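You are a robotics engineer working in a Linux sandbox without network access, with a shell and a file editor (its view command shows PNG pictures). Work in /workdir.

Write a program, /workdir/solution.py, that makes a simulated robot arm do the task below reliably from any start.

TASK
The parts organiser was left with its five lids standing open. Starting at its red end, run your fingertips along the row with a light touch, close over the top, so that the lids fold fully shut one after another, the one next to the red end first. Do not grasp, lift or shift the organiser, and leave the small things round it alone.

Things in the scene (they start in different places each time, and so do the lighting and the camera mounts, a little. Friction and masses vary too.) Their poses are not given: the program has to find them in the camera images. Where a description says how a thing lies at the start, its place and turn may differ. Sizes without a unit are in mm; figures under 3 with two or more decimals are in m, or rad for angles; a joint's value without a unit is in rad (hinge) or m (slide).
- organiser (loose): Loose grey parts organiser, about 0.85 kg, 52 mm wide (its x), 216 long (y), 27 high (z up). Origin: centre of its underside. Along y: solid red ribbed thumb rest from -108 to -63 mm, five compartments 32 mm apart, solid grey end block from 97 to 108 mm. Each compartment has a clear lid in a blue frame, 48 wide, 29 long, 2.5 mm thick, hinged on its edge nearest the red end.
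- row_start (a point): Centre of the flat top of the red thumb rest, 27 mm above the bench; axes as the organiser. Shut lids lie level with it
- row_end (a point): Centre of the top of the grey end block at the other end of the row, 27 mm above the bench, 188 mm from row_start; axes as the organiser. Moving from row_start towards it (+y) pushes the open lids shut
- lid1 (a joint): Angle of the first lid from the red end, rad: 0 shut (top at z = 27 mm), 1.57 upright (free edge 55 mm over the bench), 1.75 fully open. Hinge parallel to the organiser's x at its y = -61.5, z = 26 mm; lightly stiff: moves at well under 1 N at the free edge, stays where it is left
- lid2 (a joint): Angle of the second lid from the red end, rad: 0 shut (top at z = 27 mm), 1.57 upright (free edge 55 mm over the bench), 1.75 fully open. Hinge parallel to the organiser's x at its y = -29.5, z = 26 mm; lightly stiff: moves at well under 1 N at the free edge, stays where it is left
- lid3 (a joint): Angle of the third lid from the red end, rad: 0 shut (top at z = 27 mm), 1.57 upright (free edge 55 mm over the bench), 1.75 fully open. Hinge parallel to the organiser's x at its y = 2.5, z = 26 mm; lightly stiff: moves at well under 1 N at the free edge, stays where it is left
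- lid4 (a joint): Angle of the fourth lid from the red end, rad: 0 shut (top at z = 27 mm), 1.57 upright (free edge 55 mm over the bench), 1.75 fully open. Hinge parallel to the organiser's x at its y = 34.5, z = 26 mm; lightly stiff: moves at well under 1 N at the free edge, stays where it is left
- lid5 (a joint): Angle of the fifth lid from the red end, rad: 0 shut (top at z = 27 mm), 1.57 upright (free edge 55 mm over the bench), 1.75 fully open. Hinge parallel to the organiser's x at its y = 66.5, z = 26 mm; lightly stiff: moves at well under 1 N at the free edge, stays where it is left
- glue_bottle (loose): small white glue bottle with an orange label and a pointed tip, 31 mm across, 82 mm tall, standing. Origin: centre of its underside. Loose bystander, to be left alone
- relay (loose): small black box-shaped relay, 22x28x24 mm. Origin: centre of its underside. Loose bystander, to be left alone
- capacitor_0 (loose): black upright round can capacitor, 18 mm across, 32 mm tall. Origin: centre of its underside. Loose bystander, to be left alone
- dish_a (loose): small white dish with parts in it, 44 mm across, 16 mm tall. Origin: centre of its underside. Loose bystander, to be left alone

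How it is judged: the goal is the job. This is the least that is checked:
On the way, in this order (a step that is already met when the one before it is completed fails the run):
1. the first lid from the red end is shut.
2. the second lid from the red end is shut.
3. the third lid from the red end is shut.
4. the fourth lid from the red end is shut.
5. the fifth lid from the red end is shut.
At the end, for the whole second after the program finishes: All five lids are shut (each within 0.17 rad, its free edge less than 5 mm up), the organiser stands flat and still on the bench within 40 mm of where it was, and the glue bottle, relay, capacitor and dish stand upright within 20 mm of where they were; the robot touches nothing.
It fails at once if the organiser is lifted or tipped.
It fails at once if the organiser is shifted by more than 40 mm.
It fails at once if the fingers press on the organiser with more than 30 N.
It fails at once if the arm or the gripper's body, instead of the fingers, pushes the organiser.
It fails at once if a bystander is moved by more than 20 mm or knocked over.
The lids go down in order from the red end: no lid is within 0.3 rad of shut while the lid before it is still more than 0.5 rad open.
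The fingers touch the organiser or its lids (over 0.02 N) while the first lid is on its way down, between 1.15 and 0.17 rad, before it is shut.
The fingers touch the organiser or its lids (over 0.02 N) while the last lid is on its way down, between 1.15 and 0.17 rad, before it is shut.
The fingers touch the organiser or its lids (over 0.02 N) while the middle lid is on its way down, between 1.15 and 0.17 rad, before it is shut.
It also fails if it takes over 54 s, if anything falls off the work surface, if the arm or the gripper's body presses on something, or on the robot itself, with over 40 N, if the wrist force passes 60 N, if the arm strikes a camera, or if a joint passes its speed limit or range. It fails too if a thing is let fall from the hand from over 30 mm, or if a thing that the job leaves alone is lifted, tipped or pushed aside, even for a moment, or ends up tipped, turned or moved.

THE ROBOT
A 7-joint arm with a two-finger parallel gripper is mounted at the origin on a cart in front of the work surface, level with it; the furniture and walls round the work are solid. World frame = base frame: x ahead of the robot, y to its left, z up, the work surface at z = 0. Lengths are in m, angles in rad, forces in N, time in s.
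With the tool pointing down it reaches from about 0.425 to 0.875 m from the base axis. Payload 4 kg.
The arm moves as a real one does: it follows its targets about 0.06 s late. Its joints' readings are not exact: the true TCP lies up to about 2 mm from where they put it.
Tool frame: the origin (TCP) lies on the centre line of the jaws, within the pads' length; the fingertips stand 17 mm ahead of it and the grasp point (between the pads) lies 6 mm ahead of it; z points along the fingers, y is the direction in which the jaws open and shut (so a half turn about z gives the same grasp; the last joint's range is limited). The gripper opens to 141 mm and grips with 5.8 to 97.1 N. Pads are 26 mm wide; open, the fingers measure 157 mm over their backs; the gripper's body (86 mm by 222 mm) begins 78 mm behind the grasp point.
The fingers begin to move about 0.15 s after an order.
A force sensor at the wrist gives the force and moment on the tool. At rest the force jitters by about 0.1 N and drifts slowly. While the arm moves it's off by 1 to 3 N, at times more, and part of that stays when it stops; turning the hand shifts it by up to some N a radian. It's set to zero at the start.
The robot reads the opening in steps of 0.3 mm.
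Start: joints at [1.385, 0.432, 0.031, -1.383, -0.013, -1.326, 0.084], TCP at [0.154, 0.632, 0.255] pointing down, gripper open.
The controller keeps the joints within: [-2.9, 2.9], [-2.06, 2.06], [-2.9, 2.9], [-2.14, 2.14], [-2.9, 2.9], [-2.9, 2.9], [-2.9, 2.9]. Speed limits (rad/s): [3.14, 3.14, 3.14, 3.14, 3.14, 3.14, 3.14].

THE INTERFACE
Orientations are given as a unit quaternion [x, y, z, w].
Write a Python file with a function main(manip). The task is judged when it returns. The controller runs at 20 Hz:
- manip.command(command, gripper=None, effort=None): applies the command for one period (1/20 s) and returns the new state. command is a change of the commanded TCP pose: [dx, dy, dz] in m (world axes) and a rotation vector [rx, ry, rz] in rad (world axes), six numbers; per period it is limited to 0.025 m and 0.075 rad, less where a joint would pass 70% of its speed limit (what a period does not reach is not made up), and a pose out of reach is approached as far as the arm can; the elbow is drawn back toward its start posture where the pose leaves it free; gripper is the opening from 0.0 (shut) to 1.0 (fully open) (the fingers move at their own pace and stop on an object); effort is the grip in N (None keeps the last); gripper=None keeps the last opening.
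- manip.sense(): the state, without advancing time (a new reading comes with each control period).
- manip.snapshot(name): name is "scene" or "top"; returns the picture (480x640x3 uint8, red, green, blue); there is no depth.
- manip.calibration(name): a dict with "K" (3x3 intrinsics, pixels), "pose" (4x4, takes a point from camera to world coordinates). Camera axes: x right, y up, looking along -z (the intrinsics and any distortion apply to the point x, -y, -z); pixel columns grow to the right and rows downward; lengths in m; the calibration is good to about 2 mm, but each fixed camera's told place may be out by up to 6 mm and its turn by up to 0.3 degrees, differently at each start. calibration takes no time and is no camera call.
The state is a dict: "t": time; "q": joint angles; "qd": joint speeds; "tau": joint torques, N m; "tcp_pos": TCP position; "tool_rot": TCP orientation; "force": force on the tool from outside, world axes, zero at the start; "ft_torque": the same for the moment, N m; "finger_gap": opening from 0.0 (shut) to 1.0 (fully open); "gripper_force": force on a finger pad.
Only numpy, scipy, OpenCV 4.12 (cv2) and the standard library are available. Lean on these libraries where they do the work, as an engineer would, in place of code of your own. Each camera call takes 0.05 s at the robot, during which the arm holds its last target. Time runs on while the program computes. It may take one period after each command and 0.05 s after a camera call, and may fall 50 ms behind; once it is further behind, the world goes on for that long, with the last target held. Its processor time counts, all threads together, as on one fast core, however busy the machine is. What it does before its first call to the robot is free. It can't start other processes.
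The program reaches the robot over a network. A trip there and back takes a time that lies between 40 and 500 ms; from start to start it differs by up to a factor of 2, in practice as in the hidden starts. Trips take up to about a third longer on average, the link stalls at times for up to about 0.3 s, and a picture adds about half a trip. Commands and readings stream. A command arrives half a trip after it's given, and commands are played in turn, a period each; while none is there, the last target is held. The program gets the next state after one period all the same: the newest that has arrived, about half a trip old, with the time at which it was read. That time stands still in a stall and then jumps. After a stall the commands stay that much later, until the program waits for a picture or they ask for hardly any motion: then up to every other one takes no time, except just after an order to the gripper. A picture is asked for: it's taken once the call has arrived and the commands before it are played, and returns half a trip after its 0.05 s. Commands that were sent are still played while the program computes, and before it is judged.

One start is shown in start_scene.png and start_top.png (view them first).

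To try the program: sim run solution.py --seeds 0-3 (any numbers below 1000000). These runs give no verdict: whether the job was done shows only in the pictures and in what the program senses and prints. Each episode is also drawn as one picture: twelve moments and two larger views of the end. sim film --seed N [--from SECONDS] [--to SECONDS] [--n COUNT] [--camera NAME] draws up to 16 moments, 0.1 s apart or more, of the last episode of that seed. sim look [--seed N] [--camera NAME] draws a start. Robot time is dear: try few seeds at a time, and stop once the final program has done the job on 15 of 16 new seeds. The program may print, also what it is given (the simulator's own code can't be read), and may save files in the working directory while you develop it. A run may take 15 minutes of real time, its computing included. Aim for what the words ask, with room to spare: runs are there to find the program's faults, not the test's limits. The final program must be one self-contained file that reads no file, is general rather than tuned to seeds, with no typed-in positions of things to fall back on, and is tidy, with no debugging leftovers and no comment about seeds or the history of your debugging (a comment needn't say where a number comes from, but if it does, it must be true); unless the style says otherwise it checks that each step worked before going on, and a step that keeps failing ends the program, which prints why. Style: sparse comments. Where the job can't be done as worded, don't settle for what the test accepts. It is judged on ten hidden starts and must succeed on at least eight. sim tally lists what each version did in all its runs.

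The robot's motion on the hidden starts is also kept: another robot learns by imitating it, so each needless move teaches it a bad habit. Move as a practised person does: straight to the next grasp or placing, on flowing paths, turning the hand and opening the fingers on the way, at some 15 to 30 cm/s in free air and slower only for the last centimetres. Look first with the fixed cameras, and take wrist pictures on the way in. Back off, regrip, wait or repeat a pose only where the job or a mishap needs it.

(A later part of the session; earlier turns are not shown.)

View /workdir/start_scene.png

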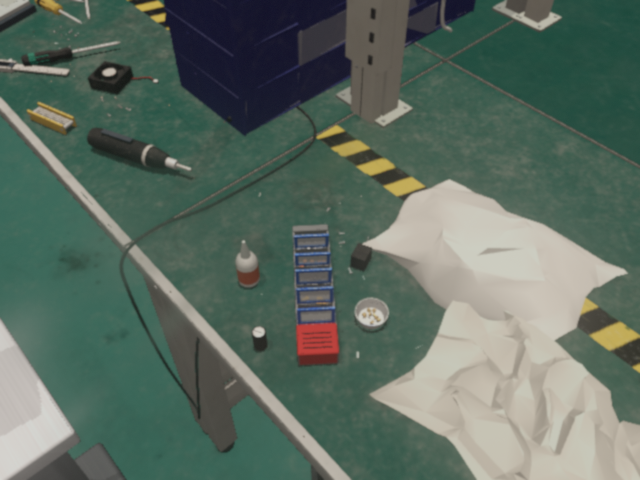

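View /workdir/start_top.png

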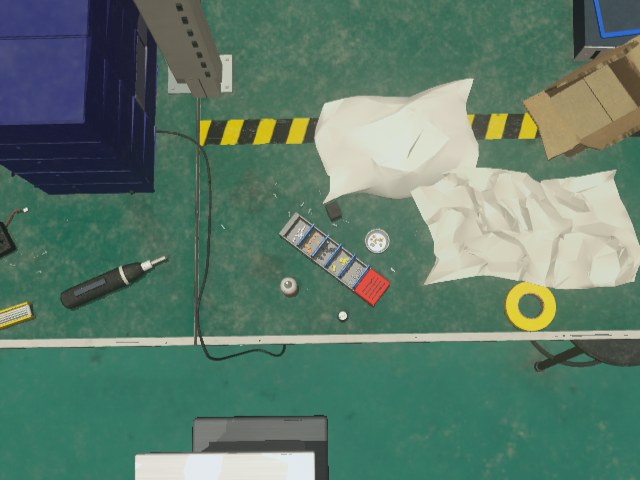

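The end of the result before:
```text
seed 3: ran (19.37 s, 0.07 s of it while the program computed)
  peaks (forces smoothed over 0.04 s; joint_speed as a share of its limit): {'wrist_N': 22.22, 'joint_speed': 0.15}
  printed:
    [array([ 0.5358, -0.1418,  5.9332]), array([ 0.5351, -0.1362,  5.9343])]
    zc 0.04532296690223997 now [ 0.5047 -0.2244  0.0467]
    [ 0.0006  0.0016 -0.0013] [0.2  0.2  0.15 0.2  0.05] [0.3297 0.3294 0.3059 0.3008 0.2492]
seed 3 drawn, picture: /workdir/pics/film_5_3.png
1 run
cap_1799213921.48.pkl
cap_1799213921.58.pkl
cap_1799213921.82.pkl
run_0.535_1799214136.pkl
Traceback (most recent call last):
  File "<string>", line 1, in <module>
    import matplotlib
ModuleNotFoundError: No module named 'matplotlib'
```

View /workdir/pics/film_5_3.png

```bash
cd /workdir; cat > lg.py <<'E'
import pickle,sys,numpy as np,glob,os
f=sys.argv[1]; d,L,pose=pickle.load(open(f,'rb'))
c,s=np.cos(pose[2]),np.sin(pose[2]); R=np.array([[c,-s,0],[s,c,0],[0,0,1]]); o=np.array([pose[0],pose[1],.044])
for i,r in enumerate(L):
    if r[0]==0 and i%6 and i<(L[:,0]==0).sum()-12: continue
    print(int(r[0]),'%.2f'%r[1],'cmd %6.1f %6.1f %6.2f'%tuple((r[2:5]-o)@R*1e3),'| act %6.1f %6.1f %6.2f'%tuple((r[5:8]-o)@R*1e3),'| F %5.1f %5.1f %5.1f'%tuple(r[8:11]@R),'| r %.3f %.3f %.3f'%tuple(r[11:14]@R),'g %.2f'%r[-1])
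E
python3 lg.py data/run_0.535*
```

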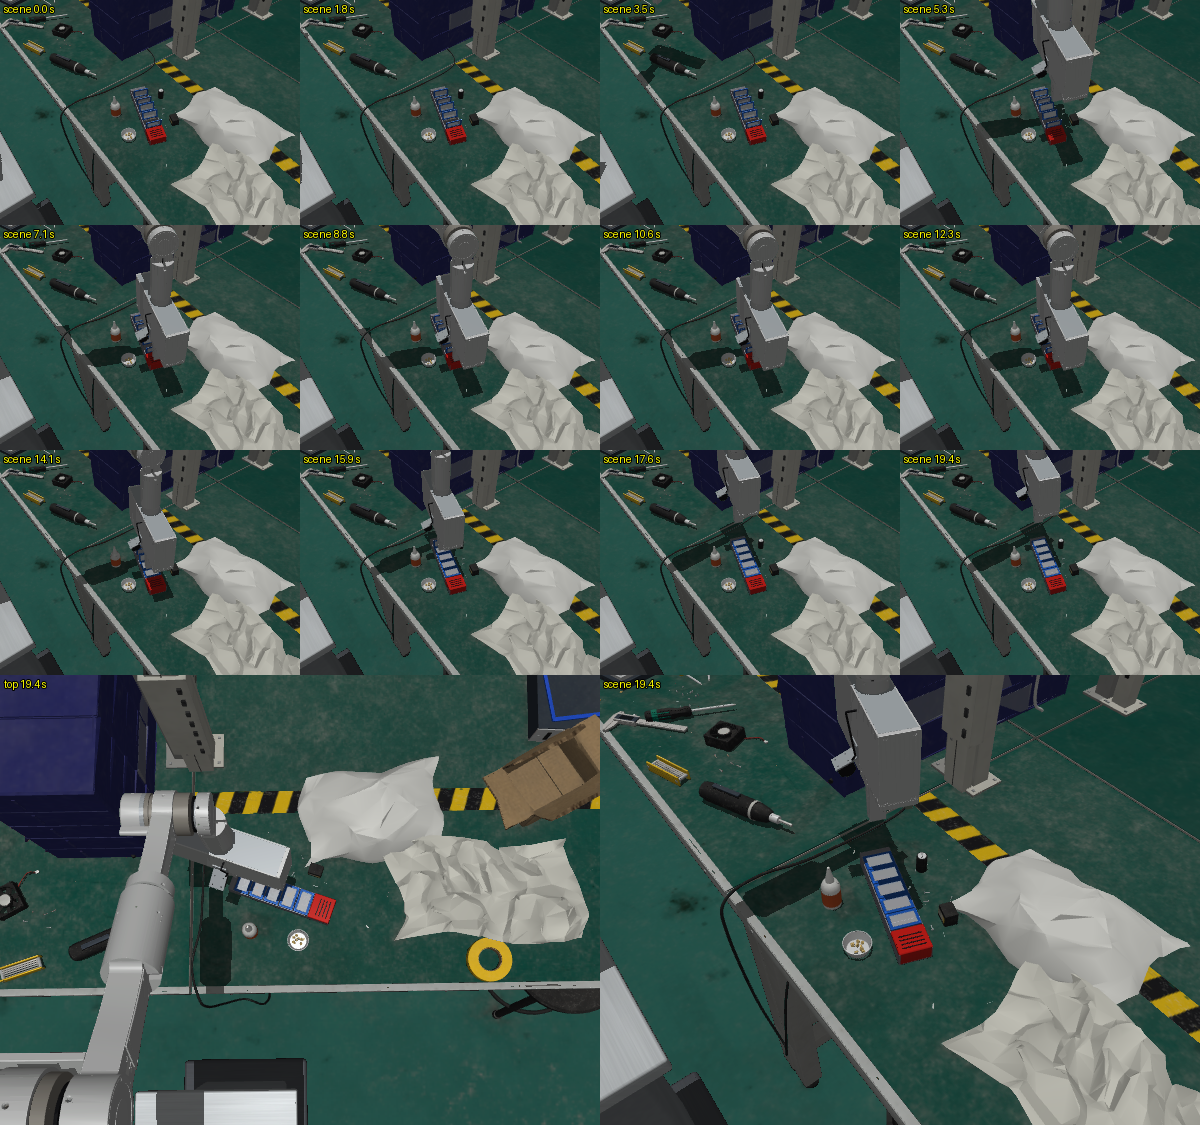

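```text
0 0.71 cmd -622.6  592.0 206.03 | act -622.9  592.1 206.07 | F   0.2  -0.1  -0.5 | r 0.000 -0.000 0.000 g 1.00
0 1.02 cmd -610.3  589.3 206.03 | act -622.8  592.1 206.08 | F  -0.2   0.0  -0.4 | r 0.000 -0.000 0.022 g 1.00
0 1.32 cmd -581.2  582.1 205.96 | act -608.0  589.5 210.08 | F  -0.3  -0.1  -0.0 | r 0.005 -0.002 0.048 g 0.74
0 1.62 cmd -537.9  569.7 205.73 | act -574.5  581.6 211.34 | F  -0.7  -0.3   0.0 | r 0.007 -0.001 0.066 g 0.44
0 1.89 cmd -483.1  550.7 205.19 | act -536.3  571.0 211.22 | F   0.5  -0.3  -1.9 | r 0.008 -0.001 0.096 g 0.17
0 2.22 cmd -419.7  523.9 204.17 | act -477.9  550.1 210.67 | F  -0.0  -0.2  -0.1 | r 0.007 -0.002 0.108 g 0.00
0 2.51 cmd -351.3  487.8 202.50 | act -415.6  523.3 209.63 | F  -0.5  -0.5  -0.6 | r 0.007 -0.003 0.124 g 0.00
0 2.81 cmd -281.3  441.5 200.01 | act -346.9  486.7 207.95 | F   0.2   0.4  -0.8 | r 0.006 -0.004 0.134 g 0.00
0 3.12 cmd -213.6  385.0 196.52 | act -273.2  436.9 205.30 | F  -1.8   0.4  -1.3 | r 0.006 -0.005 0.133 g 0.00
0 3.41 cmd -151.7  319.3 191.88 | act -209.6  382.8 201.98 | F  -0.1   0.1  -0.5 | r 0.005 -0.006 0.144 g 0.00
0 3.72 cmd  -98.8  246.3 185.95 | act -146.6  314.7 197.50 | F   1.0  -0.3   0.1 | r 0.004 -0.007 0.140 g 0.00
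0 4.03 cmd  -56.9  169.1 178.50 | act  -93.1  239.0 193.83 | F   1.3  -0.8  -0.4 | r 0.007 -0.011 0.132 g 0.00
0 4.31 cmd  -26.9   91.3 169.17 | act  -54.4  165.7 186.81 | F   1.2  -0.5  -0.1 | r 0.006 -0.012 0.133 g 0.00
0 4.62 cmd   -8.5   17.1 156.97 | act  -23.5   83.0 176.77 | F  -0.8  -0.4  -0.0 | r 0.004 -0.013 0.114 g 0.00
0 4.89 cmd   -0.8  -48.2 137.33 | act   -7.6   15.2 165.78 | F  -0.0   1.3  -1.0 | r 0.002 -0.013 0.111 g 0.00
0 5.21 cmd    0.1  -85.6  95.37 | act    0.1  -54.5 144.86 | F   0.1  -1.7  -0.5 | r 0.001 -0.014 0.046 g 0.00
0 5.52 cmd    0.0  -91.5  50.83 | act    0.3  -92.0 100.75 | F  -0.4  -0.7  -0.8 | r -0.001 -0.014 -0.012 g 0.00
0 5.58 cmd    0.0  -91.8  39.07 | act    0.3  -94.1  89.92 | F   0.3  -0.6  -0.7 | r -0.001 -0.014 -0.011 g 0.00
0 5.62 cmd    0.0  -91.9  33.85 | act    0.3  -94.9  83.42 | F   0.3  -0.6  -0.4 | r -0.001 -0.013 -0.011 g 0.00
0 5.71 cmd    0.0  -92.0  29.07 | act    0.3  -95.9  71.19 | F  -0.8   0.1   0.7 | r -0.001 -0.013 -0.011 g 0.00
0 5.76 cmd    0.0  -92.0  24.76 | act    0.4  -96.0  64.23 | F   0.1  -0.5   0.2 | r -0.001 -0.013 -0.010 g 0.00
0 5.78 cmd    0.0  -92.0  20.91 | act    0.4  -95.9  60.77 | F   0.4  -1.2  -0.7 | r -0.001 -0.013 -0.009 g 0.00
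0 5.85 cmd    0.0  -92.0  17.55 | act    0.5  -94.8  51.88 | F  -0.1  -0.4  -0.7 | r -0.001 -0.012 -0.007 g 0.00
0 5.92 cmd    0.0  -92.0  14.67 | act    0.5  -93.6  42.82 | F  -1.0   0.1  -0.8 | r -0.001 -0.010 -0.005 g 0.00
0 5.97 cmd    0.0  -92.0  12.30 | act    0.5  -92.9  37.42 | F   0.3   0.3  -0.8 | r -0.001 -0.010 -0.004 g 0.00
0 6.03 cmd    0.0  -92.0  10.43 | act    0.4  -92.2  32.56 | F  -0.2  -0.8  -0.8 | r -0.000 -0.009 -0.003 g 0.00
0 6.08 cmd    0.0  -92.0   9.09 | act    0.4  -91.5  28.24 | F   0.3  -0.8  -0.5 | r 0.000 -0.009 -0.002 g 0.00
0 6.12 cmd    0.0  -92.0   8.27 | act    0.4  -90.9  24.46 | F   0.5  -0.8  -1.1 | r 0.001 -0.008 -0.001 g 0.00
0 6.17 cmd    0.0  -92.0   8.00 | act    0.4  -90.6  21.26 | F   0.1  -0.9  -0.6 | r 0.001 -0.008 -0.000 g 0.00
1 6.21 cmd    0.0  -92.0   8.00 | act    0.4  -90.6  19.44 | F   0.0  -0.9  -0.3 | r 0.000 -0.008 -0.000 g 0.00
1 6.25 cmd    0.0  -92.0   8.00 | act    0.4  -90.5  17.51 | F  -0.4  -0.4  -0.5 | r 0.000 -0.008 0.000 g 0.00
1 6.32 cmd    0.0  -92.0   8.00 | act    0.4  -90.5  15.20 | F  -0.2  -0.3  -0.9 | r -0.000 -0.008 0.000 g 0.00
1 6.37 cmd    0.0  -92.0   8.00 | act    0.4  -90.5  14.09 | F  -0.1  -0.3  -0.9 | r -0.000 -0.008 0.001 g 0.00
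1 6.42 cmd    0.0  -92.0   8.00 | act    0.4  -90.6  13.38 | F   0.1  -0.4  -0.5 | r -0.001 -0.007 0.001 g 0.00
1 6.47 cmd    0.0  -92.0   8.00 | act    0.3  -90.7  12.92 | F   0.2  -0.4  -0.6 | r -0.001 -0.007 0.001 g 0.00
1 6.52 cmd    0.0  -92.0   8.00 | act    0.2  -90.7  12.44 | F  -0.3  -0.7  -0.3 | r -0.001 -0.006 0.001 g 0.00
1 6.55 cmd    0.0  -92.0   8.00 | act    0.1  -90.7  12.11 | F  -0.0  -0.4  -0.7 | r -0.001 -0.005 0.001 g 0.00
1 6.62 cmd    0.0  -92.0   8.00 | act   -0.2  -90.8  11.47 | F   0.2  -0.2  -0.2 | r -0.002 -0.004 0.001 g 0.00
1 6.67 cmd    0.0  -92.0   8.00 | act   -0.4  -90.8  11.23 | F  -0.1  -0.4  -0.6 | r -0.002 -0.003 0.001 g 0.00
1 6.72 cmd    0.0  -92.0   8.00 | act   -0.3  -90.9  11.42 | F   0.2  -0.1  -0.6 | r -0.002 -0.004 0.001 g 0.00
1 6.78 cmd    0.0  -92.0   8.00 | act   -0.1  -90.9  11.74 | F   0.1  -0.1  -0.4 | r -0.002 -0.004 0.001 g 0.00
1 6.82 cmd    0.0  -92.0   8.00 | act   -0.0  -90.9  12.02 | F   0.1  -0.5  -0.3 | r -0.001 -0.005 0.001 g 0.00
1 6.85 cmd    0.0  -92.0   8.00 | act    0.0  -90.9  12.24 | F  -0.1  -0.4  -0.7 | r -0.001 -0.005 0.001 g 0.00
1 6.92 cmd    0.0  -92.0   8.00 | act    0.2  -90.9  12.62 | F   0.4  -0.3  -0.6 | r -0.001 -0.006 0.001 g 0.00
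1 6.97 cmd    0.0  -92.0   8.00 | act    0.2  -90.8  12.85 | F   0.2  -0.2  -0.4 | r -0.001 -0.006 0.001 g 0.00
2 7.02 cmd    0.0  -92.0   7.80 | act    0.3  -90.8  13.03 | F   0.0  -0.4  -0.4 | r -0.001 -0.007 0.001 g 0.00
2 7.07 cmd    0.0  -92.0   7.60 | act    0.3  -90.8  13.16 | F  -0.0  -0.6  -0.3 | r -0.001 -0.007 0.001 g 0.00
2 7.10 cmd    0.0  -92.0   7.40 | act    0.3  -90.8  13.23 | F  -0.1  -0.3  -0.5 | r -0.001 -0.007 0.001 g 0.00
2 7.15 cmd    0.0  -92.0   7.20 | act    0.4  -90.8  13.31 | F   0.2  -0.3  -0.7 | r -0.001 -0.007 0.001 g 0.00
2 7.20 cmd    0.0  -92.0   7.00 | act    0.4  -90.8  13.37 | F  -0.0  -0.4  -0.5 | r -0.001 -0.007 0.001 g 0.00
2 7.27 cmd    0.0  -92.0   6.80 | act    0.4  -90.8  13.35 | F   0.2  -0.3  -0.4 | r -0.001 -0.008 0.001 g 0.00
2 7.32 cmd    0.0  -92.0   6.60 | act    0.4  -90.8  13.17 | F  -0.1  -0.4  -0.7 | r -0.001 -0.008 0.001 g 0.00
2 7.32 cmd    0.0  -92.0   6.40 | act    0.4  -90.8  13.17 | F  -0.1  -0.4  -0.7 | r -0.001 -0.008 0.001 g 0.00
2 7.42 cmd    0.0  -92.0   6.20 | act    0.4  -90.8  12.75 | F  -0.1  -0.3  -0.7 | r -0.001 -0.008 0.001 g 0.00
2 7.47 cmd    0.0  -92.0   6.00 | act    0.4  -90.8  12.55 | F  -0.0  -0.2  -0.6 | r -0.001 -0.008 0.001 g 0.00
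2 7.49 cmd    0.0  -92.0   5.80 | act    0.4  -90.8  12.45 | F   0.1  -0.6  -0.5 | r -0.001 -0.008 0.001 g 0.00
2 7.53 cmd    0.0  -92.0   5.60 | act    0.4  -90.8  12.32 | F   0.2  -0.4  -0.8 | r -0.001 -0.008 0.001 g 0.00
2 7.58 cmd    0.0  -92.0   5.40 | act    0.4  -90.8  12.15 | F   0.0  -0.4  -0.6 | r -0.001 -0.008 0.001 g 0.00
2 7.67 cmd    0.0  -92.0   5.20 | act    0.4  -90.8  11.75 | F   0.1  -0.4  -0.5 | r -0.001 -0.008 0.001 g 0.00
2 7.72 cmd    0.0  -92.0   5.00 | act    0.4  -90.8  11.58 | F  -0.1  -0.8  -0.6 | r -0.001 -0.008 0.001 g 0.00
2 7.77 cmd    0.0  -92.0   4.80 | act    0.4  -90.8  11.39 | F   0.2  -0.4  -0.5 | r -0.001 -0.008 0.001 g 0.00
2 7.83 cmd    0.0  -92.0   4.60 | act    0.4  -90.8  11.15 | F  -0.0  -0.5  -0.4 | r -0.001 -0.008 0.001 g 0.00
2 7.88 cmd    0.0  -92.0   4.40 | act    0.4  -90.8  10.95 | F   0.2  -0.5  -0.2 | r -0.001 -0.008 0.001 g 0.00
2 7.92 cmd    0.0  -92.0   4.20 | act    0.4  -90.8  10.75 | F   0.0  -0.7  -0.4 | r -0.001 -0.008 0.001 g 0.00
2 7.97 cmd    0.0  -92.0   4.00 | act    0.4  -90.8  10.55 | F  -0.0  -0.1  -0.8 | r -0.001 -0.008 0.001 g 0.00
2 8.03 cmd    0.0  -92.0   3.80 | act    0.4  -90.8  10.35 | F   0.0  -0.3  -0.1 | r -0.001 -0.008 0.001 g 0.00
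2 8.07 cmd    0.0  -92.0   3.60 | act    0.4  -90.8  10.15 | F   0.2  -0.4  -0.4 | r -0.001 -0.008 0.001 g 0.00
2 8.10 cmd    0.0  -92.0   3.40 | act    0.4  -90.8  10.05 | F   0.2  -0.4  -0.6 | r -0.001 -0.008 0.001 g 0.00
2 8.15 cmd    0.0  -92.0   3.20 | act    0.4  -90.8   9.85 | F   0.2  -0.5  -0.5 | r -0.001 -0.008 0.001 g 0.00
2 8.21 cmd    0.0  -92.0   3.00 | act    0.4  -90.8   9.62 | F  -0.1  -0.8  -0.8 | r -0.001 -0.008 0.001 g 0.00
2 8.26 cmd    0.0  -92.0   2.80 | act    0.4  -90.8   9.42 | F  -0.5  -0.4  -0.3 | r -0.001 -0.008 0.001 g 0.00
2 8.31 cmd    0.0  -92.0   2.60 | act    0.4  -90.8   9.22 | F  -0.1  -0.5  -0.5 | r -0.001 -0.008 0.001 g 0.00
2 8.35 cmd    0.0  -92.0   2.40 | act    0.4  -90.8   9.05 | F   0.3  -0.4  -0.6 | r -0.001 -0.008 0.001 g 0.00
2 8.40 cmd    0.0  -92.0   2.20 | act    0.4  -90.8   8.85 | F   0.1  -0.6  -0.4 | r -0.001 -0.008 0.001 g 0.00
2 8.45 cmd    0.0  -92.0   2.00 | act    0.4  -90.8   8.65 | F   0.1  -0.4  -0.6 | r -0.001 -0.008 0.001 g 0.00
2 8.50 cmd    0.0  -92.0   1.80 | act    0.4  -90.8   8.45 | F  -0.0  -0.6  -0.6 | r -0.001 -0.008 0.001 g 0.00
2 8.57 cmd    0.0  -92.0   1.60 | act    0.4  -90.8   8.19 | F   0.1  -0.4  -0.7 | r -0.001 -0.008 0.001 g 0.00
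2 8.62 cmd    0.0  -92.0   1.40 | act    0.4  -90.8   7.95 | F   0.1  -0.2  -0.6 | r -0.001 -0.008 0.001 g 0.00
2 8.66 cmd    0.0  -92.0   1.20 | act    0.4  -90.8   7.82 | F  -0.0  -0.2  -0.6 | r -0.001 -0.008 0.001 g 0.00
2 8.70 cmd    0.0  -92.0   1.00 | act    0.4  -90.8   7.65 | F  -0.0  -0.4  -0.6 | r -0.001 -0.008 0.001 g 0.00
2 8.74 cmd    0.0  -92.0   0.80 | act    0.4  -90.8   7.49 | F   0.1  -0.1  -0.6 | r -0.001 -0.008 0.001 g 0.00
2 8.80 cmd    0.0  -92.0   0.60 | act    0.4  -90.8   7.25 | F  -0.1  -0.2  -0.4 | r -0.001 -0.008 0.001 g 0.00
2 8.87 cmd    0.0  -92.0   0.40 | act    0.4  -90.8   6.98 | F  -0.0  -0.5  -0.8 | r -0.001 -0.008 0.001 g 0.00
2 8.92 cmd    0.0  -92.0   0.20 | act    0.4  -90.8   6.78 | F   0.0  -0.4  -0.5 | r -0.001 -0.008 0.001 g 0.00
2 8.97 cmd    0.0  -92.0   0.00 | act    0.4  -90.8   6.59 | F   0.3  -0.5  -0.7 | r -0.001 -0.008 0.001 g 0.00
2 9.01 cmd    0.0  -92.0  -0.20 | act    0.4  -90.8   6.42 | F   0.1  -0.4  -0.7 | r -0.001 -0.008 0.001 g 0.00
2 9.07 cmd    0.0  -92.0  -0.40 | act    0.4  -90.8   6.15 | F   0.1  -0.1  -0.6 | r -0.001 -0.008 0.001 g 0.00
2 9.10 cmd    0.0  -92.0  -0.60 | act    0.4  -90.8   6.05 | F   0.3  -0.1  -0.5 | r -0.001 -0.008 0.001 g 0.00
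2 9.15 cmd    0.0  -92.0  -0.80 | act    0.4  -90.8   5.85 | F   0.2  -0.5  -0.5 | r -0.001 -0.008 0.001 g 0.00
2 9.20 cmd    0.0  -92.0  -1.00 | act    0.4  -90.8   5.65 | F   0.1  -0.5  -0.8 | r -0.001 -0.008 0.001 g 0.00
2 9.26 cmd    0.0  -92.0  -1.20 | act    0.4  -90.8   5.42 | F  -0.1  -0.3  -0.3 | r -0.001 -0.008 0.001 g 0.00
2 9.31 cmd    0.0  -92.0  -1.40 | act    0.4  -90.8   5.22 | F  -0.2  -0.5  -0.4 | r -0.001 -0.008 0.001 g 0.00
2 9.37 cmd    0.0  -92.0  -1.60 | act    0.4  -90.8   4.99 | F  -0.3  -0.4  -0.4 | r -0.001 -0.008 0.001 g 0.00
2 9.43 cmd    0.0  -92.0  -1.80 | act    0.4  -90.8   4.76 | F  -0.2  -0.4  -0.3 | r -0.001 -0.008 0.001 g 0.00
2 9.47 cmd    0.0  -92.0  -2.00 | act    0.4  -90.8   4.57 | F   0.1  -0.6  -0.4 | r -0.001 -0.008 0.001 g 0.00
2 9.49 cmd    0.0  -92.0  -2.20 | act    0.4  -90.8   4.51 | F   0.0  -0.5  -0.6 | r -0.001 -0.008 0.001 g 0.00
2 9.55 cmd    0.0  -92.0  -2.40 | act    0.4  -90.8   4.29 | F  -0.1  -0.5  -0.3 | r -0.001 -0.008 0.001 g 0.00
2 9.60 cmd    0.0  -92.0  -2.60 | act    0.4  -90.8   4.11 | F  -0.1  -0.6  -0.3 | r -0.001 -0.008 0.001 g 0.00
2 9.66 cmd    0.0  -92.0  -2.80 | act    0.4  -90.8   3.90 | F   0.1  -0.4  -0.4 | r -0.001 -0.008 0.001 g 0.00
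2 9.72 cmd    0.0  -92.0  -3.00 | act    0.4  -90.8   3.66 | F   0.0  -0.5  -0.4 | r -0.001 -0.008 0.001 g 0.00
2 9.78 cmd    0.0  -92.0  -3.20 | act    0.5  -90.8   3.49 | F  -0.0  -0.4  -0.2 | r -0.001 -0.008 0.001 g 0.00
2 9.82 cmd    0.0  -92.0  -3.40 | act    0.5  -90.8   3.32 | F   0.0  -0.4  -0.5 | r -0.001 -0.008 0.001 g 0.00
2 9.87 cmd    0.0  -92.0  -3.60 | act    0.5  -90.8   3.18 | F  -0.2  -0.3  -0.4 | r -0.001 -0.008 0.001 g 0.00
2 9.93 cmd    0.0  -92.0  -3.80 | act    0.5  -90.8   2.98 | F   0.2  -0.4  -0.5 | r -0.001 -0.008 0.001 g 0.00
2 9.97 cmd    0.0  -92.0  -4.00 | act    0.5  -90.8   2.82 | F  -0.0  -0.3  -0.6 | r -0.001 -0.008 0.001 g 0.00
2 10.03 cmd    0.0  -92.0  -4.20 | act    0.5  -90.8   2.66 | F   0.1  -0.5  -0.4 | r -0.001 -0.008 0.001 g 0.00
2 10.04 cmd    0.0  -92.0  -4.40 | act    0.5  -90.8   2.61 | F   0.0  -0.2  -0.5 | r -0.001 -0.008 0.001 g 0.00
2 10.07 cmd    0.0  -92.0  -4.60 | act    0.5  -90.8   2.50 | F   0.2  -0.0  -0.5 | r -0.001 -0.008 0.001 g 0.00
2 10.17 cmd    0.0  -92.0  -4.80 | act    0.6  -90.8   2.21 | F   0.3  -0.3  -0.5 | r -0.001 -0.008 0.001 g 0.00
2 10.21 cmd    0.0  -92.0  -5.00 | act    0.6  -90.8   2.09 | F   0.1  -0.4  -0.4 | r -0.001 -0.008 0.001 g 0.00
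2 10.28 cmd    0.0  -92.0  -5.20 | act    0.6  -90.8   1.89 | F   0.3  -0.5  -0.6 | r -0.001 -0.009 0.001 g 0.00
2 10.32 cmd    0.0  -92.0  -5.40 | act    0.6  -90.8   1.77 | F   0.0  -0.6  -0.5 | r -0.001 -0.009 0.001 g 0.00
2 10.38 cmd    0.0  -92.0  -5.60 | act    0.6  -90.8   1.60 | F   0.1  -0.5  -0.5 | r -0.001 -0.009 0.001 g 0.00
2 10.42 cmd    0.0  -92.0  -5.80 | act    0.7  -90.8   1.48 | F  -0.1  -0.8  -0.4 | r -0.001 -0.009 0.001 g 0.00
2 10.47 cmd    0.0  -92.0  -6.00 | act    0.7  -90.8   1.35 | F  -0.2  -0.3   0.4 | r -0.001 -0.009 0.001 g 0.00
2 10.52 cmd    0.0  -92.0  -6.20 | act    0.7  -90.8   1.32 | F  -0.0  -0.5   1.9 | r -0.001 -0.009 0.001 g 0.00
3 10.57 cmd    0.0  -92.0  -6.20 | act    0.7  -90.8   1.31 | F  -0.1  -0.1   2.7 | r -0.001 -0.009 0.001 g 0.00
3 10.62 cmd    0.0  -92.0  -6.20 | act    0.7  -90.8   1.29 | F  -0.0  -0.2   3.9 | r -0.001 -0.008 0.001 g 0.00
3 10.68 cmd    0.0  -92.0  -6.20 | act    0.7  -90.8   1.27 | F  -0.0  -0.3   5.7 | r -0.001 -0.008 0.001 g 0.00
3 10.72 cmd    0.0  -92.0  -6.20 | act    0.7  -90.8   1.26 | F   0.2  -0.2   6.7 | r -0.001 -0.008 0.001 g 0.00
3 10.78 cmd    0.0  -92.0  -6.20 | act    0.7  -90.8   1.25 | F  -0.5  -0.2   8.4 | r -0.001 -0.008 0.001 g 0.00
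3 10.82 cmd    0.0  -92.0  -6.20 | act    0.7  -90.8   1.24 | F  -0.9  -0.3  10.0 | r -0.001 -0.008 0.001 g 0.00
3 10.88 cmd    0.0  -92.0  -6.20 | act    0.7  -90.8   1.22 | F  -1.2  -0.3  11.0 | r -0.001 -0.008 0.001 g 0.00
3 10.92 cmd    0.0  -92.0  -6.20 | act    0.7  -90.8   1.21 | F  -1.7  -0.4  12.1 | r -0.002 -0.008 0.001 g 0.00
3 10.96 cmd    0.0  -92.0  -6.20 | act    0.7  -90.8   1.21 | F  -2.2  -0.2  13.4 | r -0.002 -0.007 0.001 g 0.00
3 11.00 cmd    0.0  -92.0  -6.20 | act    0.7  -90.8   1.20 | F  -2.1   0.0  14.3 | r -0.002 -0.007 0.001 g 0.00
4 11.07 cmd    0.0  -92.0  -6.09 | act    0.7  -90.8   1.18 | F  -3.0  -0.0  16.0 | r -0.002 -0.007 0.001 g 0.00
4 11.08 cmd    0.0  -92.0  -5.78 | act    0.7  -90.8   1.18 | F  -2.9   0.2  16.2 | r -0.002 -0.007 0.001 g 0.00
4 11.16 cmd    0.0  -92.0  -5.34 | act    0.7  -90.7   1.16 | F  -3.7   0.1  18.1 | r -0.002 -0.007 0.001 g 0.00
4 11.22 cmd    0.0  -92.0  -4.79 | act    0.7  -90.7   1.15 | F  -4.3   0.0  19.3 | r -0.002 -0.007 0.001 g 0.00
4 11.27 cmd    0.0  -92.0  -4.20 | act    0.7  -90.7   1.15 | F  -4.7  -0.0  20.8 | r -0.002 -0.007 0.001 g 0.00
4 11.29 cmd    0.0  -92.0  -3.61 | act    0.7  -90.7   1.14 | F  -5.0   0.3  21.5 | r -0.002 -0.007 0.001 g 0.00
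4 11.32 cmd    0.0  -92.0  -3.06 | act    0.7  -90.7   1.14 | F  -5.2  -0.0  21.7 | r -0.002 -0.007 0.001 g 0.00
4 11.42 cmd    0.0  -92.0  -2.62 | act    0.7  -90.7   1.17 | F  -3.8  -0.5  17.1 | r -0.002 -0.007 0.001 g 0.00
4 11.47 cmd    0.0  -92.0  -2.31 | act    0.7  -90.7   1.20 | F  -3.0  -0.3  13.6 | r -0.002 -0.007 0.001 g 0.00
4 11.53 cmd    0.0  -92.0  -2.20 | act    0.7  -90.7   1.24 | F  -1.4  -0.4   9.2 | r -0.002 -0.007 0.001 g 0.00
4 11.56 cmd    0.0  -92.0  -2.20 | act    0.7  -90.7   1.27 | F  -0.7  -0.5   6.6 | r -0.002 -0.007 0.001 g 0.00
4 11.61 cmd    0.0  -92.0  -2.20 | act    0.7  -90.8   1.30 | F   0.1  -0.4   3.8 | r -0.002 -0.007 0.000 g 0.00
4 11.68 cmd    0.0  -92.0  -2.20 | act    0.7  -90.8   1.34 | F   0.0  -0.8   1.0 | r -0.002 -0.007 -0.000 g 0.00
4 11.72 cmd    0.0  -92.0  -2.20 | act    0.7  -90.8   1.38 | F   0.2  -0.5  -0.3 | r -0.001 -0.007 -0.000 g 0.00
4 11.78 cmd    0.0  -92.0  -2.20 | act    0.5  -90.7   1.55 | F   0.0  -0.5  -0.6 | r -0.001 -0.007 -0.000 g 0.00
4 11.82 cmd    0.0  -92.0  -2.20 | act    0.3  -90.7   1.78 | F   0.0  -0.3  -0.7 | r -0.001 -0.007 0.000 g 0.00
4 11.88 cmd    0.0  -92.0  -2.20 | act    0.3  -90.7   2.00 | F   0.1  -0.4  -0.5 | r -0.001 -0.007 0.000 g 0.00
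4 11.93 cmd    0.0  -92.0  -2.20 | act    0.3  -90.7   2.24 | F   0.2  -0.3  -0.6 | r -0.001 -0.007 0.000 g 0.00
4 11.97 cmd    0.0  -92.0  -2.20 | act    0.3  -90.7   2.46 | F   0.1  -0.3  -0.8 | r -0.001 -0.007 0.000 g 0.00
4 12.03 cmd    0.0  -92.0  -2.20 | act    0.3  -90.8   2.66 | F  -0.0  -0.5  -0.6 | r -0.001 -0.007 0.000 g 0.00
5 12.44 cmd    0.0  -89.6  -2.20 | act    0.4  -90.8   3.23 | F   0.2  -0.4  -0.5 | r -0.001 -0.008 0.001 g 0.00
5 12.49 cmd    0.0  -87.2  -2.20 | act    0.4  -90.8   3.24 | F   0.3  -0.3  -0.6 | r -0.001 -0.008 0.001 g 0.00
5 12.54 cmd    0.0  -84.8  -2.20 | act    0.4  -90.8   3.24 | F  -0.0  -0.1  -0.6 | r -0.001 -0.008 0.001 g 0.00
5 12.58 cmd    0.0  -82.4  -2.20 | act    0.4  -90.8   3.24 | F   0.1  -0.4  -0.8 | r -0.001 -0.008 0.001 g 0.00
5 12.65 cmd    0.0  -80.0  -2.20 | act    0.4  -90.8   3.26 | F   0.2  -0.6  -0.6 | r -0.001 -0.008 -0.001 g 0.00
5 12.68 cmd    0.0  -77.6  -2.20 | act    0.3  -90.5   3.29 | F   0.2  -2.0  -0.6 | r -0.002 -0.008 -0.002 g 0.00
5 12.73 cmd    0.0  -75.2  -2.20 | act    0.3  -88.2   3.28 | F   0.2  -0.2  -0.7 | r -0.001 -0.007 -0.002 g 0.00
5 12.80 cmd    0.0  -72.8  -2.20 | act    0.2  -84.3   3.24 | F   0.2  -0.5  -0.5 | r -0.001 -0.007 -0.001 g 0.00
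5 12.84 cmd    0.0  -70.4  -2.20 | act    0.2  -82.0   3.24 | F  -0.2  -0.4  -0.5 | r -0.001 -0.007 -0.001 g 0.00
5 12.89 cmd    0.0  -67.9  -2.20 | act    0.2  -79.4   3.25 | F   0.7  -0.5  -1.0 | r -0.001 -0.007 -0.001 g 0.00
5 12.93 cmd    0.0  -65.5  -2.20 | act    0.2  -77.7   3.25 | F   0.5  -0.1  -1.1 | r -0.001 -0.007 -0.000 g 0.00
5 12.97 cmd    0.0  -63.1  -2.20 | act    0.1  -75.6   3.26 | F   0.5  -0.2  -0.6 | r -0.001 -0.007 -0.000 g 0.00
5 13.03 cmd    0.0  -60.7  -2.20 | act    0.1  -72.2   3.26 | F   0.4  -0.5  -0.1 | r -0.001 -0.007 0.000 g 0.00
5 13.08 cmd    0.0  -58.3  -2.20 | act    0.1  -69.8   3.30 | F   0.1  -0.9  -0.2 | r -0.001 -0.007 0.000 g 0.00
5 13.15 cmd    0.0  -55.9  -2.20 | act    0.1  -66.7   3.32 | F   0.6  -0.3  -0.6 | r -0.001 -0.006 0.000 g 0.00
5 13.18 cmd    0.0  -53.5  -2.20 | act    0.1  -66.0   3.42 | F   0.3  -2.7   0.5 | r -0.002 -0.006 0.000 g 0.00
5 13.22 cmd    0.0  -51.1  -2.20 | act    0.0  -64.5   3.48 | F  -0.1  -3.7  -0.8 | r -0.003 -0.007 0.000 g 0.00
5 13.30 cmd    0.0  -48.7  -2.20 | act    0.0  -60.8   3.35 | F  -0.3  -2.5  -0.2 | r -0.002 -0.007 -0.000 g 0.00
5 13.35 cmd    0.0  -46.3  -2.20 | act    0.1  -57.8   3.30 | F   0.3  -1.6   0.8 | r -0.002 -0.007 0.001 g 0.00
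5 13.40 cmd    0.0  -43.9  -2.20 | act    0.3  -54.8   3.26 | F  -0.1  -1.1   0.2 | r -0.001 -0.007 0.001 g 0.00
5 13.43 cmd    0.0  -41.5  -2.20 | act    0.3  -53.3   3.24 | F  -0.2  -1.0   0.2 | r -0.001 -0.007 0.001 g 0.00
5 13.47 cmd    0.0  -39.1  -2.20 | act    0.3  -50.6   3.21 | F   0.5  -0.7  -0.4 | r -0.000 -0.007 0.001 g 0.00
5 13.54 cmd    0.0  -36.7  -2.20 | act    0.3  -47.2   3.18 | F  -0.4  -1.0  -1.4 | r -0.000 -0.007 0.001 g 0.00
5 13.59 cmd    0.0  -34.3  -2.20 | act    0.3  -44.8   3.17 | F   0.2  -0.9  -1.6 | r -0.000 -0.007 0.001 g 0.00
5 13.65 cmd    0.0  -31.9  -2.20 | act    0.3  -42.1   3.18 | F   0.5  -0.3  -0.7 | r -0.000 -0.007 0.001 g 0.00
5 13.70 cmd    0.0  -29.5  -2.20 | act    0.3  -39.8   3.20 | F  -0.1  -0.7  -0.5 | r -0.000 -0.007 0.001 g 0.00
5 13.75 cmd    0.0  -27.1  -2.20 | act    0.3  -37.5   3.20 | F   0.0  -1.2   0.2 | r -0.001 -0.007 0.001 g 0.00
5 13.80 cmd    0.0  -24.7  -2.20 | act    0.3  -35.2   3.19 | F  -0.2  -1.1  -0.1 | r -0.001 -0.007 0.001 g 0.00
5 13.83 cmd    0.0  -22.3  -2.20 | act    0.3  -33.7   3.18 | F   0.5  -1.2  -0.8 | r -0.001 -0.007 0.001 g 0.00
5 13.90 cmd    0.0  -19.8  -2.20 | act    0.2  -31.9   3.24 | F   0.2  -3.9  -1.1 | r -0.003 -0.007 0.000 g 0.00
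5 13.95 cmd    0.0  -17.4  -2.20 | act    0.1  -29.7   3.30 | F  -0.0  -2.8   0.1 | r -0.003 -0.007 -0.000 g 0.00
5 13.99 cmd    0.0  -15.0  -2.20 | act    0.0  -27.3   3.21 | F  -0.3  -2.0   0.2 | r -0.002 -0.007 -0.000 g 0.00
5 14.01 cmd    0.0  -12.6  -2.20 | act   -0.0  -26.3   3.16 | F  -0.4  -1.4  -0.0 | r -0.002 -0.007 -0.000 g 0.00
5 14.10 cmd    0.0  -10.2  -2.20 | act   -0.2  -20.9   3.04 | F  -0.7  -0.7  -0.2 | r -0.001 -0.007 0.001 g 0.00
5 14.15 cmd    0.0   -7.8  -2.20 | act   -0.3  -18.3   3.01 | F  -0.4  -1.0  -0.1 | r -0.001 -0.007 0.001 g 0.00
5 14.20 cmd    0.0   -5.4  -2.20 | act   -0.5  -15.8   2.96 | F  -0.2  -0.5  -1.1 | r -0.000 -0.007 0.001 g 0.00
5 14.25 cmd    0.0   -3.0  -2.20 | act   -0.6  -13.4   2.95 | F  -0.2  -0.5  -0.7 | r -0.000 -0.007 0.001 g 0.00
5 14.30 cmd    0.0   -0.6  -2.20 | act   -0.7  -11.1   2.93 | F   0.3  -0.3  -0.4 | r -0.000 -0.007 0.001 g 0.00
5 14.34 cmd    0.0    1.8  -2.20 | act   -0.8   -9.2   2.92 | F   0.4  -0.4  -0.8 | r -0.001 -0.007 0.001 g 0.00
5 14.37 cmd    0.0    4.2  -2.20 | act   -0.9   -8.0   2.92 | F   0.4  -0.5  -0.3 | r -0.001 -0.007 0.001 g 0.00
5 14.41 cmd    0.0    6.6  -2.20 | act   -0.9   -6.1   2.99 | F   0.2  -0.6  -0.6 | r -0.001 -0.007 0.001 g 0.00
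5 14.50 cmd    0.0    9.0  -2.20 | act   -0.3   -1.7   3.44 | F   0.0  -0.2  -0.7 | r -0.001 -0.008 0.001 g 0.00
5 14.55 cmd    0.0   11.4  -2.20 | act   -0.3   -0.1   3.66 | F   0.3  -2.8  -1.6 | r -0.002 -0.008 0.001 g 0.00
5 14.60 cmd    0.0   13.8  -2.20 | act   -0.5    1.6   4.02 | F   0.3  -3.2  -0.5 | r -0.002 -0.007 0.000 g 0.00
5 14.65 cmd    0.0   16.2  -2.20 | act   -0.4    4.2   4.20 | F   0.4  -2.4  -0.3 | r -0.002 -0.007 -0.000 g 0.00
5 14.69 cmd    0.0   18.6  -2.20 | act   -0.1    6.8   4.40 | F  -0.2  -1.2  -0.5 | r -0.001 -0.008 0.000 g 0.00
5 14.74 cmd    0.0   21.0  -2.20 | act    0.3    9.8   4.63 | F  -0.5  -0.2  -0.2 | r -0.001 -0.009 0.001 g 0.00
5 14.80 cmd    0.0   23.4  -2.20 | act    0.5   13.0   4.73 | F   0.4  -1.0  -0.1 | r -0.000 -0.009 0.001 g 0.00
5 14.83 cmd    0.0   25.8  -2.20 | act    0.6   14.7   4.62 | F  -0.3  -1.2  -0.2 | r 0.000 -0.009 0.001 g 0.00
5 14.89 cmd    0.0   28.3  -2.20 | act    0.6   17.6   4.35 | F  -0.2  -0.7  -0.2 | r 0.000 -0.009 0.001 g 0.00
5 14.93 cmd    0.0   30.7  -2.20 | act    0.6   19.6   4.16 | F  -0.2  -1.0  -0.2 | r 0.000 -0.009 0.001 g 0.00
5 14.93 cmd    0.0   33.1  -2.20 | act    0.6   19.6   4.16 | F  -0.2  -1.0  -0.2 | r 0.000 -0.009 0.001 g 0.00
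5 14.93 cmd    0.0   35.5  -2.20 | act    0.6   19.6   4.16 | F  -0.2  -1.0  -0.2 | r 0.000 -0.009 0.001 g 0.00
5 14.93 cmd    0.0   37.9  -2.20 | act    0.6   19.6   4.16 | F  -0.2  -1.0  -0.2 | r 0.000 -0.009 0.001 g 0.00
5 14.93 cmd    0.0   40.3  -2.20 | act    0.6   19.6   4.16 | F  -0.2  -1.0  -0.2 | r 0.000 -0.009 0.001 g 0.00
5 15.18 cmd    0.0   42.7  -2.20 | act    0.4   30.6   3.51 | F   0.4  -1.9   1.3 | r -0.001 -0.008 0.003 g 0.00
5 15.23 cmd    0.0   45.1  -2.20 | act    0.4   31.4   3.59 | F   0.1  -1.7   0.4 | r -0.001 -0.008 0.005 g 0.00
5 15.30 cmd    0.0   47.5  -2.20 | act    0.4   31.4   3.57 | F  -0.0  -0.8   0.2 | r -0.001 -0.008 0.004 g 0.00
5 15.33 cmd    0.0   49.9  -2.20 | act    0.4   31.3   3.43 | F   0.1  -0.4  -0.4 | r -0.001 -0.008 0.001 g 0.00
5 15.38 cmd    0.0   52.3  -2.20 | act    0.5   31.4   3.31 | F   0.7  -2.8  -0.0 | r -0.002 -0.007 -0.002 g 0.00
5 15.43 cmd    0.0   54.7  -2.20 | act    0.5   32.6   3.29 | F   0.2  -3.4  -0.8 | r -0.004 -0.007 -0.001 g 0.00
5 15.50 cmd    0.0   57.1  -2.20 | act    0.3   36.9   3.17 | F  -0.2   0.5   0.0 | r -0.002 -0.007 -0.003 g 0.00
5 15.55 cmd    0.0   59.5  -2.20 | act    0.4   40.4   3.16 | F   0.6  -0.3  -0.8 | r -0.001 -0.007 0.000 g 0.00
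5 15.58 cmd    0.0   61.9  -2.20 | act    0.5   42.6   3.18 | F  -0.2  -0.0  -0.5 | r -0.001 -0.008 0.001 g 0.00
5 15.63 cmd    0.0   64.3  -2.20 | act    0.5   45.6   3.19 | F   0.7  -0.3   0.0 | r -0.000 -0.008 0.001 g 0.00
5 15.68 cmd    0.0   66.7  -2.20 | act    0.4   48.4   3.18 | F   0.4  -0.3  -0.6 | r -0.000 -0.007 0.001 g 0.00
5 15.74 cmd    0.0   69.1  -2.20 | act    0.3   51.4   3.17 | F   0.6  -0.3  -0.6 | r 0.000 -0.007 0.001 g 0.00
5 15.80 cmd    0.0   71.5  -2.20 | act    0.2   54.2   3.15 | F   0.2  -0.5  -0.7 | r 0.000 -0.007 0.001 g 0.00
5 15.82 cmd    0.0   73.9  -2.20 | act    0.2   55.0   3.16 | F  -0.4  -0.7  -0.9 | r 0.000 -0.007 0.001 g 0.00
5 15.85 cmd    0.0   76.4  -2.20 | act    0.3   56.6   3.17 | F  -0.2  -0.6  -0.9 | r -0.000 -0.007 0.001 g 0.00
5 15.93 cmd    0.0   78.8  -2.20 | act    0.3   60.0   3.19 | F   0.3  -0.8  -0.7 | r -0.000 -0.007 0.001 g 0.00
5 16.00 cmd    0.0   81.2  -2.20 | act    0.3   63.2   3.23 | F   0.5  -2.4   0.5 | r -0.001 -0.007 -0.000 g 0.00
5 16.05 cmd    0.0   83.6  -2.20 | act    0.3   64.3   3.33 | F  -0.3  -4.0  -0.1 | r -0.002 -0.007 -0.001 g 0.00
5 16.10 cmd    0.0   86.0  -2.20 | act    0.3   66.0   3.21 | F  -0.1  -3.5  -1.3 | r -0.003 -0.007 -0.001 g 0.00
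5 16.12 cmd    0.0   88.4  -2.20 | act    0.3   67.4   3.17 | F   0.1  -3.6  -0.5 | r -0.003 -0.007 -0.001 g 0.00
5 16.17 cmd    0.0   90.8  -2.20 | act    0.4   69.9   3.21 | F   0.0  -1.6  -0.3 | r -0.002 -0.007 -0.001 g 0.00
5 16.25 cmd    0.0   93.2  -2.20 | act    0.6   75.4   3.30 | F   0.4  -0.6   0.3 | r -0.001 -0.008 0.001 g 0.00
5 16.29 cmd    0.0   95.6  -2.20 | act    0.6   77.7   3.29 | F   0.1  -0.8   0.2 | r -0.000 -0.008 0.001 g 0.00
5 16.35 cmd    0.0   98.0  -2.20 | act    0.5   80.7   3.26 | F   0.2  -0.6  -0.7 | r -0.000 -0.008 0.001 g 0.00
6 16.40 cmd    0.0   98.0  -1.30 | act    0.4   83.1   3.23 | F  -0.4  -1.2  -0.4 | r -0.000 -0.008 0.001 g 0.00
6 16.45 cmd    0.0   98.0   1.24 | act    0.3   85.5   3.21 | F  -0.0  -0.3  -0.4 | r 0.000 -0.007 0.000 g 0.00
6 16.50 cmd    0.0   98.0   5.18 | act    0.3   87.8   3.21 | F  -0.1  -0.8  -0.4 | r -0.000 -0.007 0.001 g 0.00
6 16.55 cmd    0.0   98.0  10.30 | act    0.3   90.1   3.21 | F   0.4  -0.6  -0.6 | r -0.000 -0.007 0.001 g 0.00
6 16.60 cmd    0.0   98.0  16.35 | act    0.3   92.4   3.22 | F  -0.4  -0.3  -0.6 | r -0.000 -0.007 0.001 g 0.00
6 16.62 cmd    0.0   98.0  23.11 | act    0.3   93.5   3.22 | F  -0.1  -0.5  -0.1 | r -0.001 -0.007 0.001 g 0.00
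6 16.67 cmd    0.0   98.0  30.34 | act    0.3   95.5   3.22 | F   0.1  -0.8  -0.0 | r -0.001 -0.007 0.001 g 0.00
6 16.75 cmd    0.0   98.0  37.80 | act    0.4   99.4   3.26 | F   0.6  -0.5  -1.1 | r -0.001 -0.008 0.001 g 0.00
6 16.80 cmd    0.0   98.0  45.26 | act    0.4  101.6   3.71 | F   0.5  -0.1  -0.9 | r -0.000 -0.009 0.004 g 0.00
6 16.82 cmd    0.0   98.0  52.49 | act    0.3  102.2   3.85 | F   0.2  -0.6  -0.5 | r -0.000 -0.008 0.005 g 0.00
6 16.87 cmd    0.0   98.0  59.25 | act   -0.6  103.9   5.08 | F  -0.7   2.9  -3.0 | r -0.001 -0.006 0.008 g 0.00
6 16.94 cmd    0.0   98.0  65.30 | act   -1.2  102.3  11.47 | F  -1.1   0.9  -1.2 | r -0.002 -0.003 0.006 g 0.00
6 16.96 cmd    0.0   98.0  70.42 | act   -1.1  101.9  13.42 | F   0.0   0.0  -0.7 | r -0.002 -0.003 0.006 g 0.00
6 17.05 cmd    0.0   98.0  74.36 | act   -0.1   99.9  26.18 | F   0.1   0.2  -0.1 | r -0.001 -0.005 0.002 g 0.00
6 17.07 cmd    0.0   98.0  76.90 | act    0.3   99.4  30.05 | F  -0.1   0.3  -0.5 | r -0.001 -0.005 0.001 g 0.00
6 17.12 cmd    0.0   98.0  77.80 | act    0.6   99.0  38.00 | F   0.5  -0.9  -1.0 | r -0.001 -0.006 0.000 g 0.00
```

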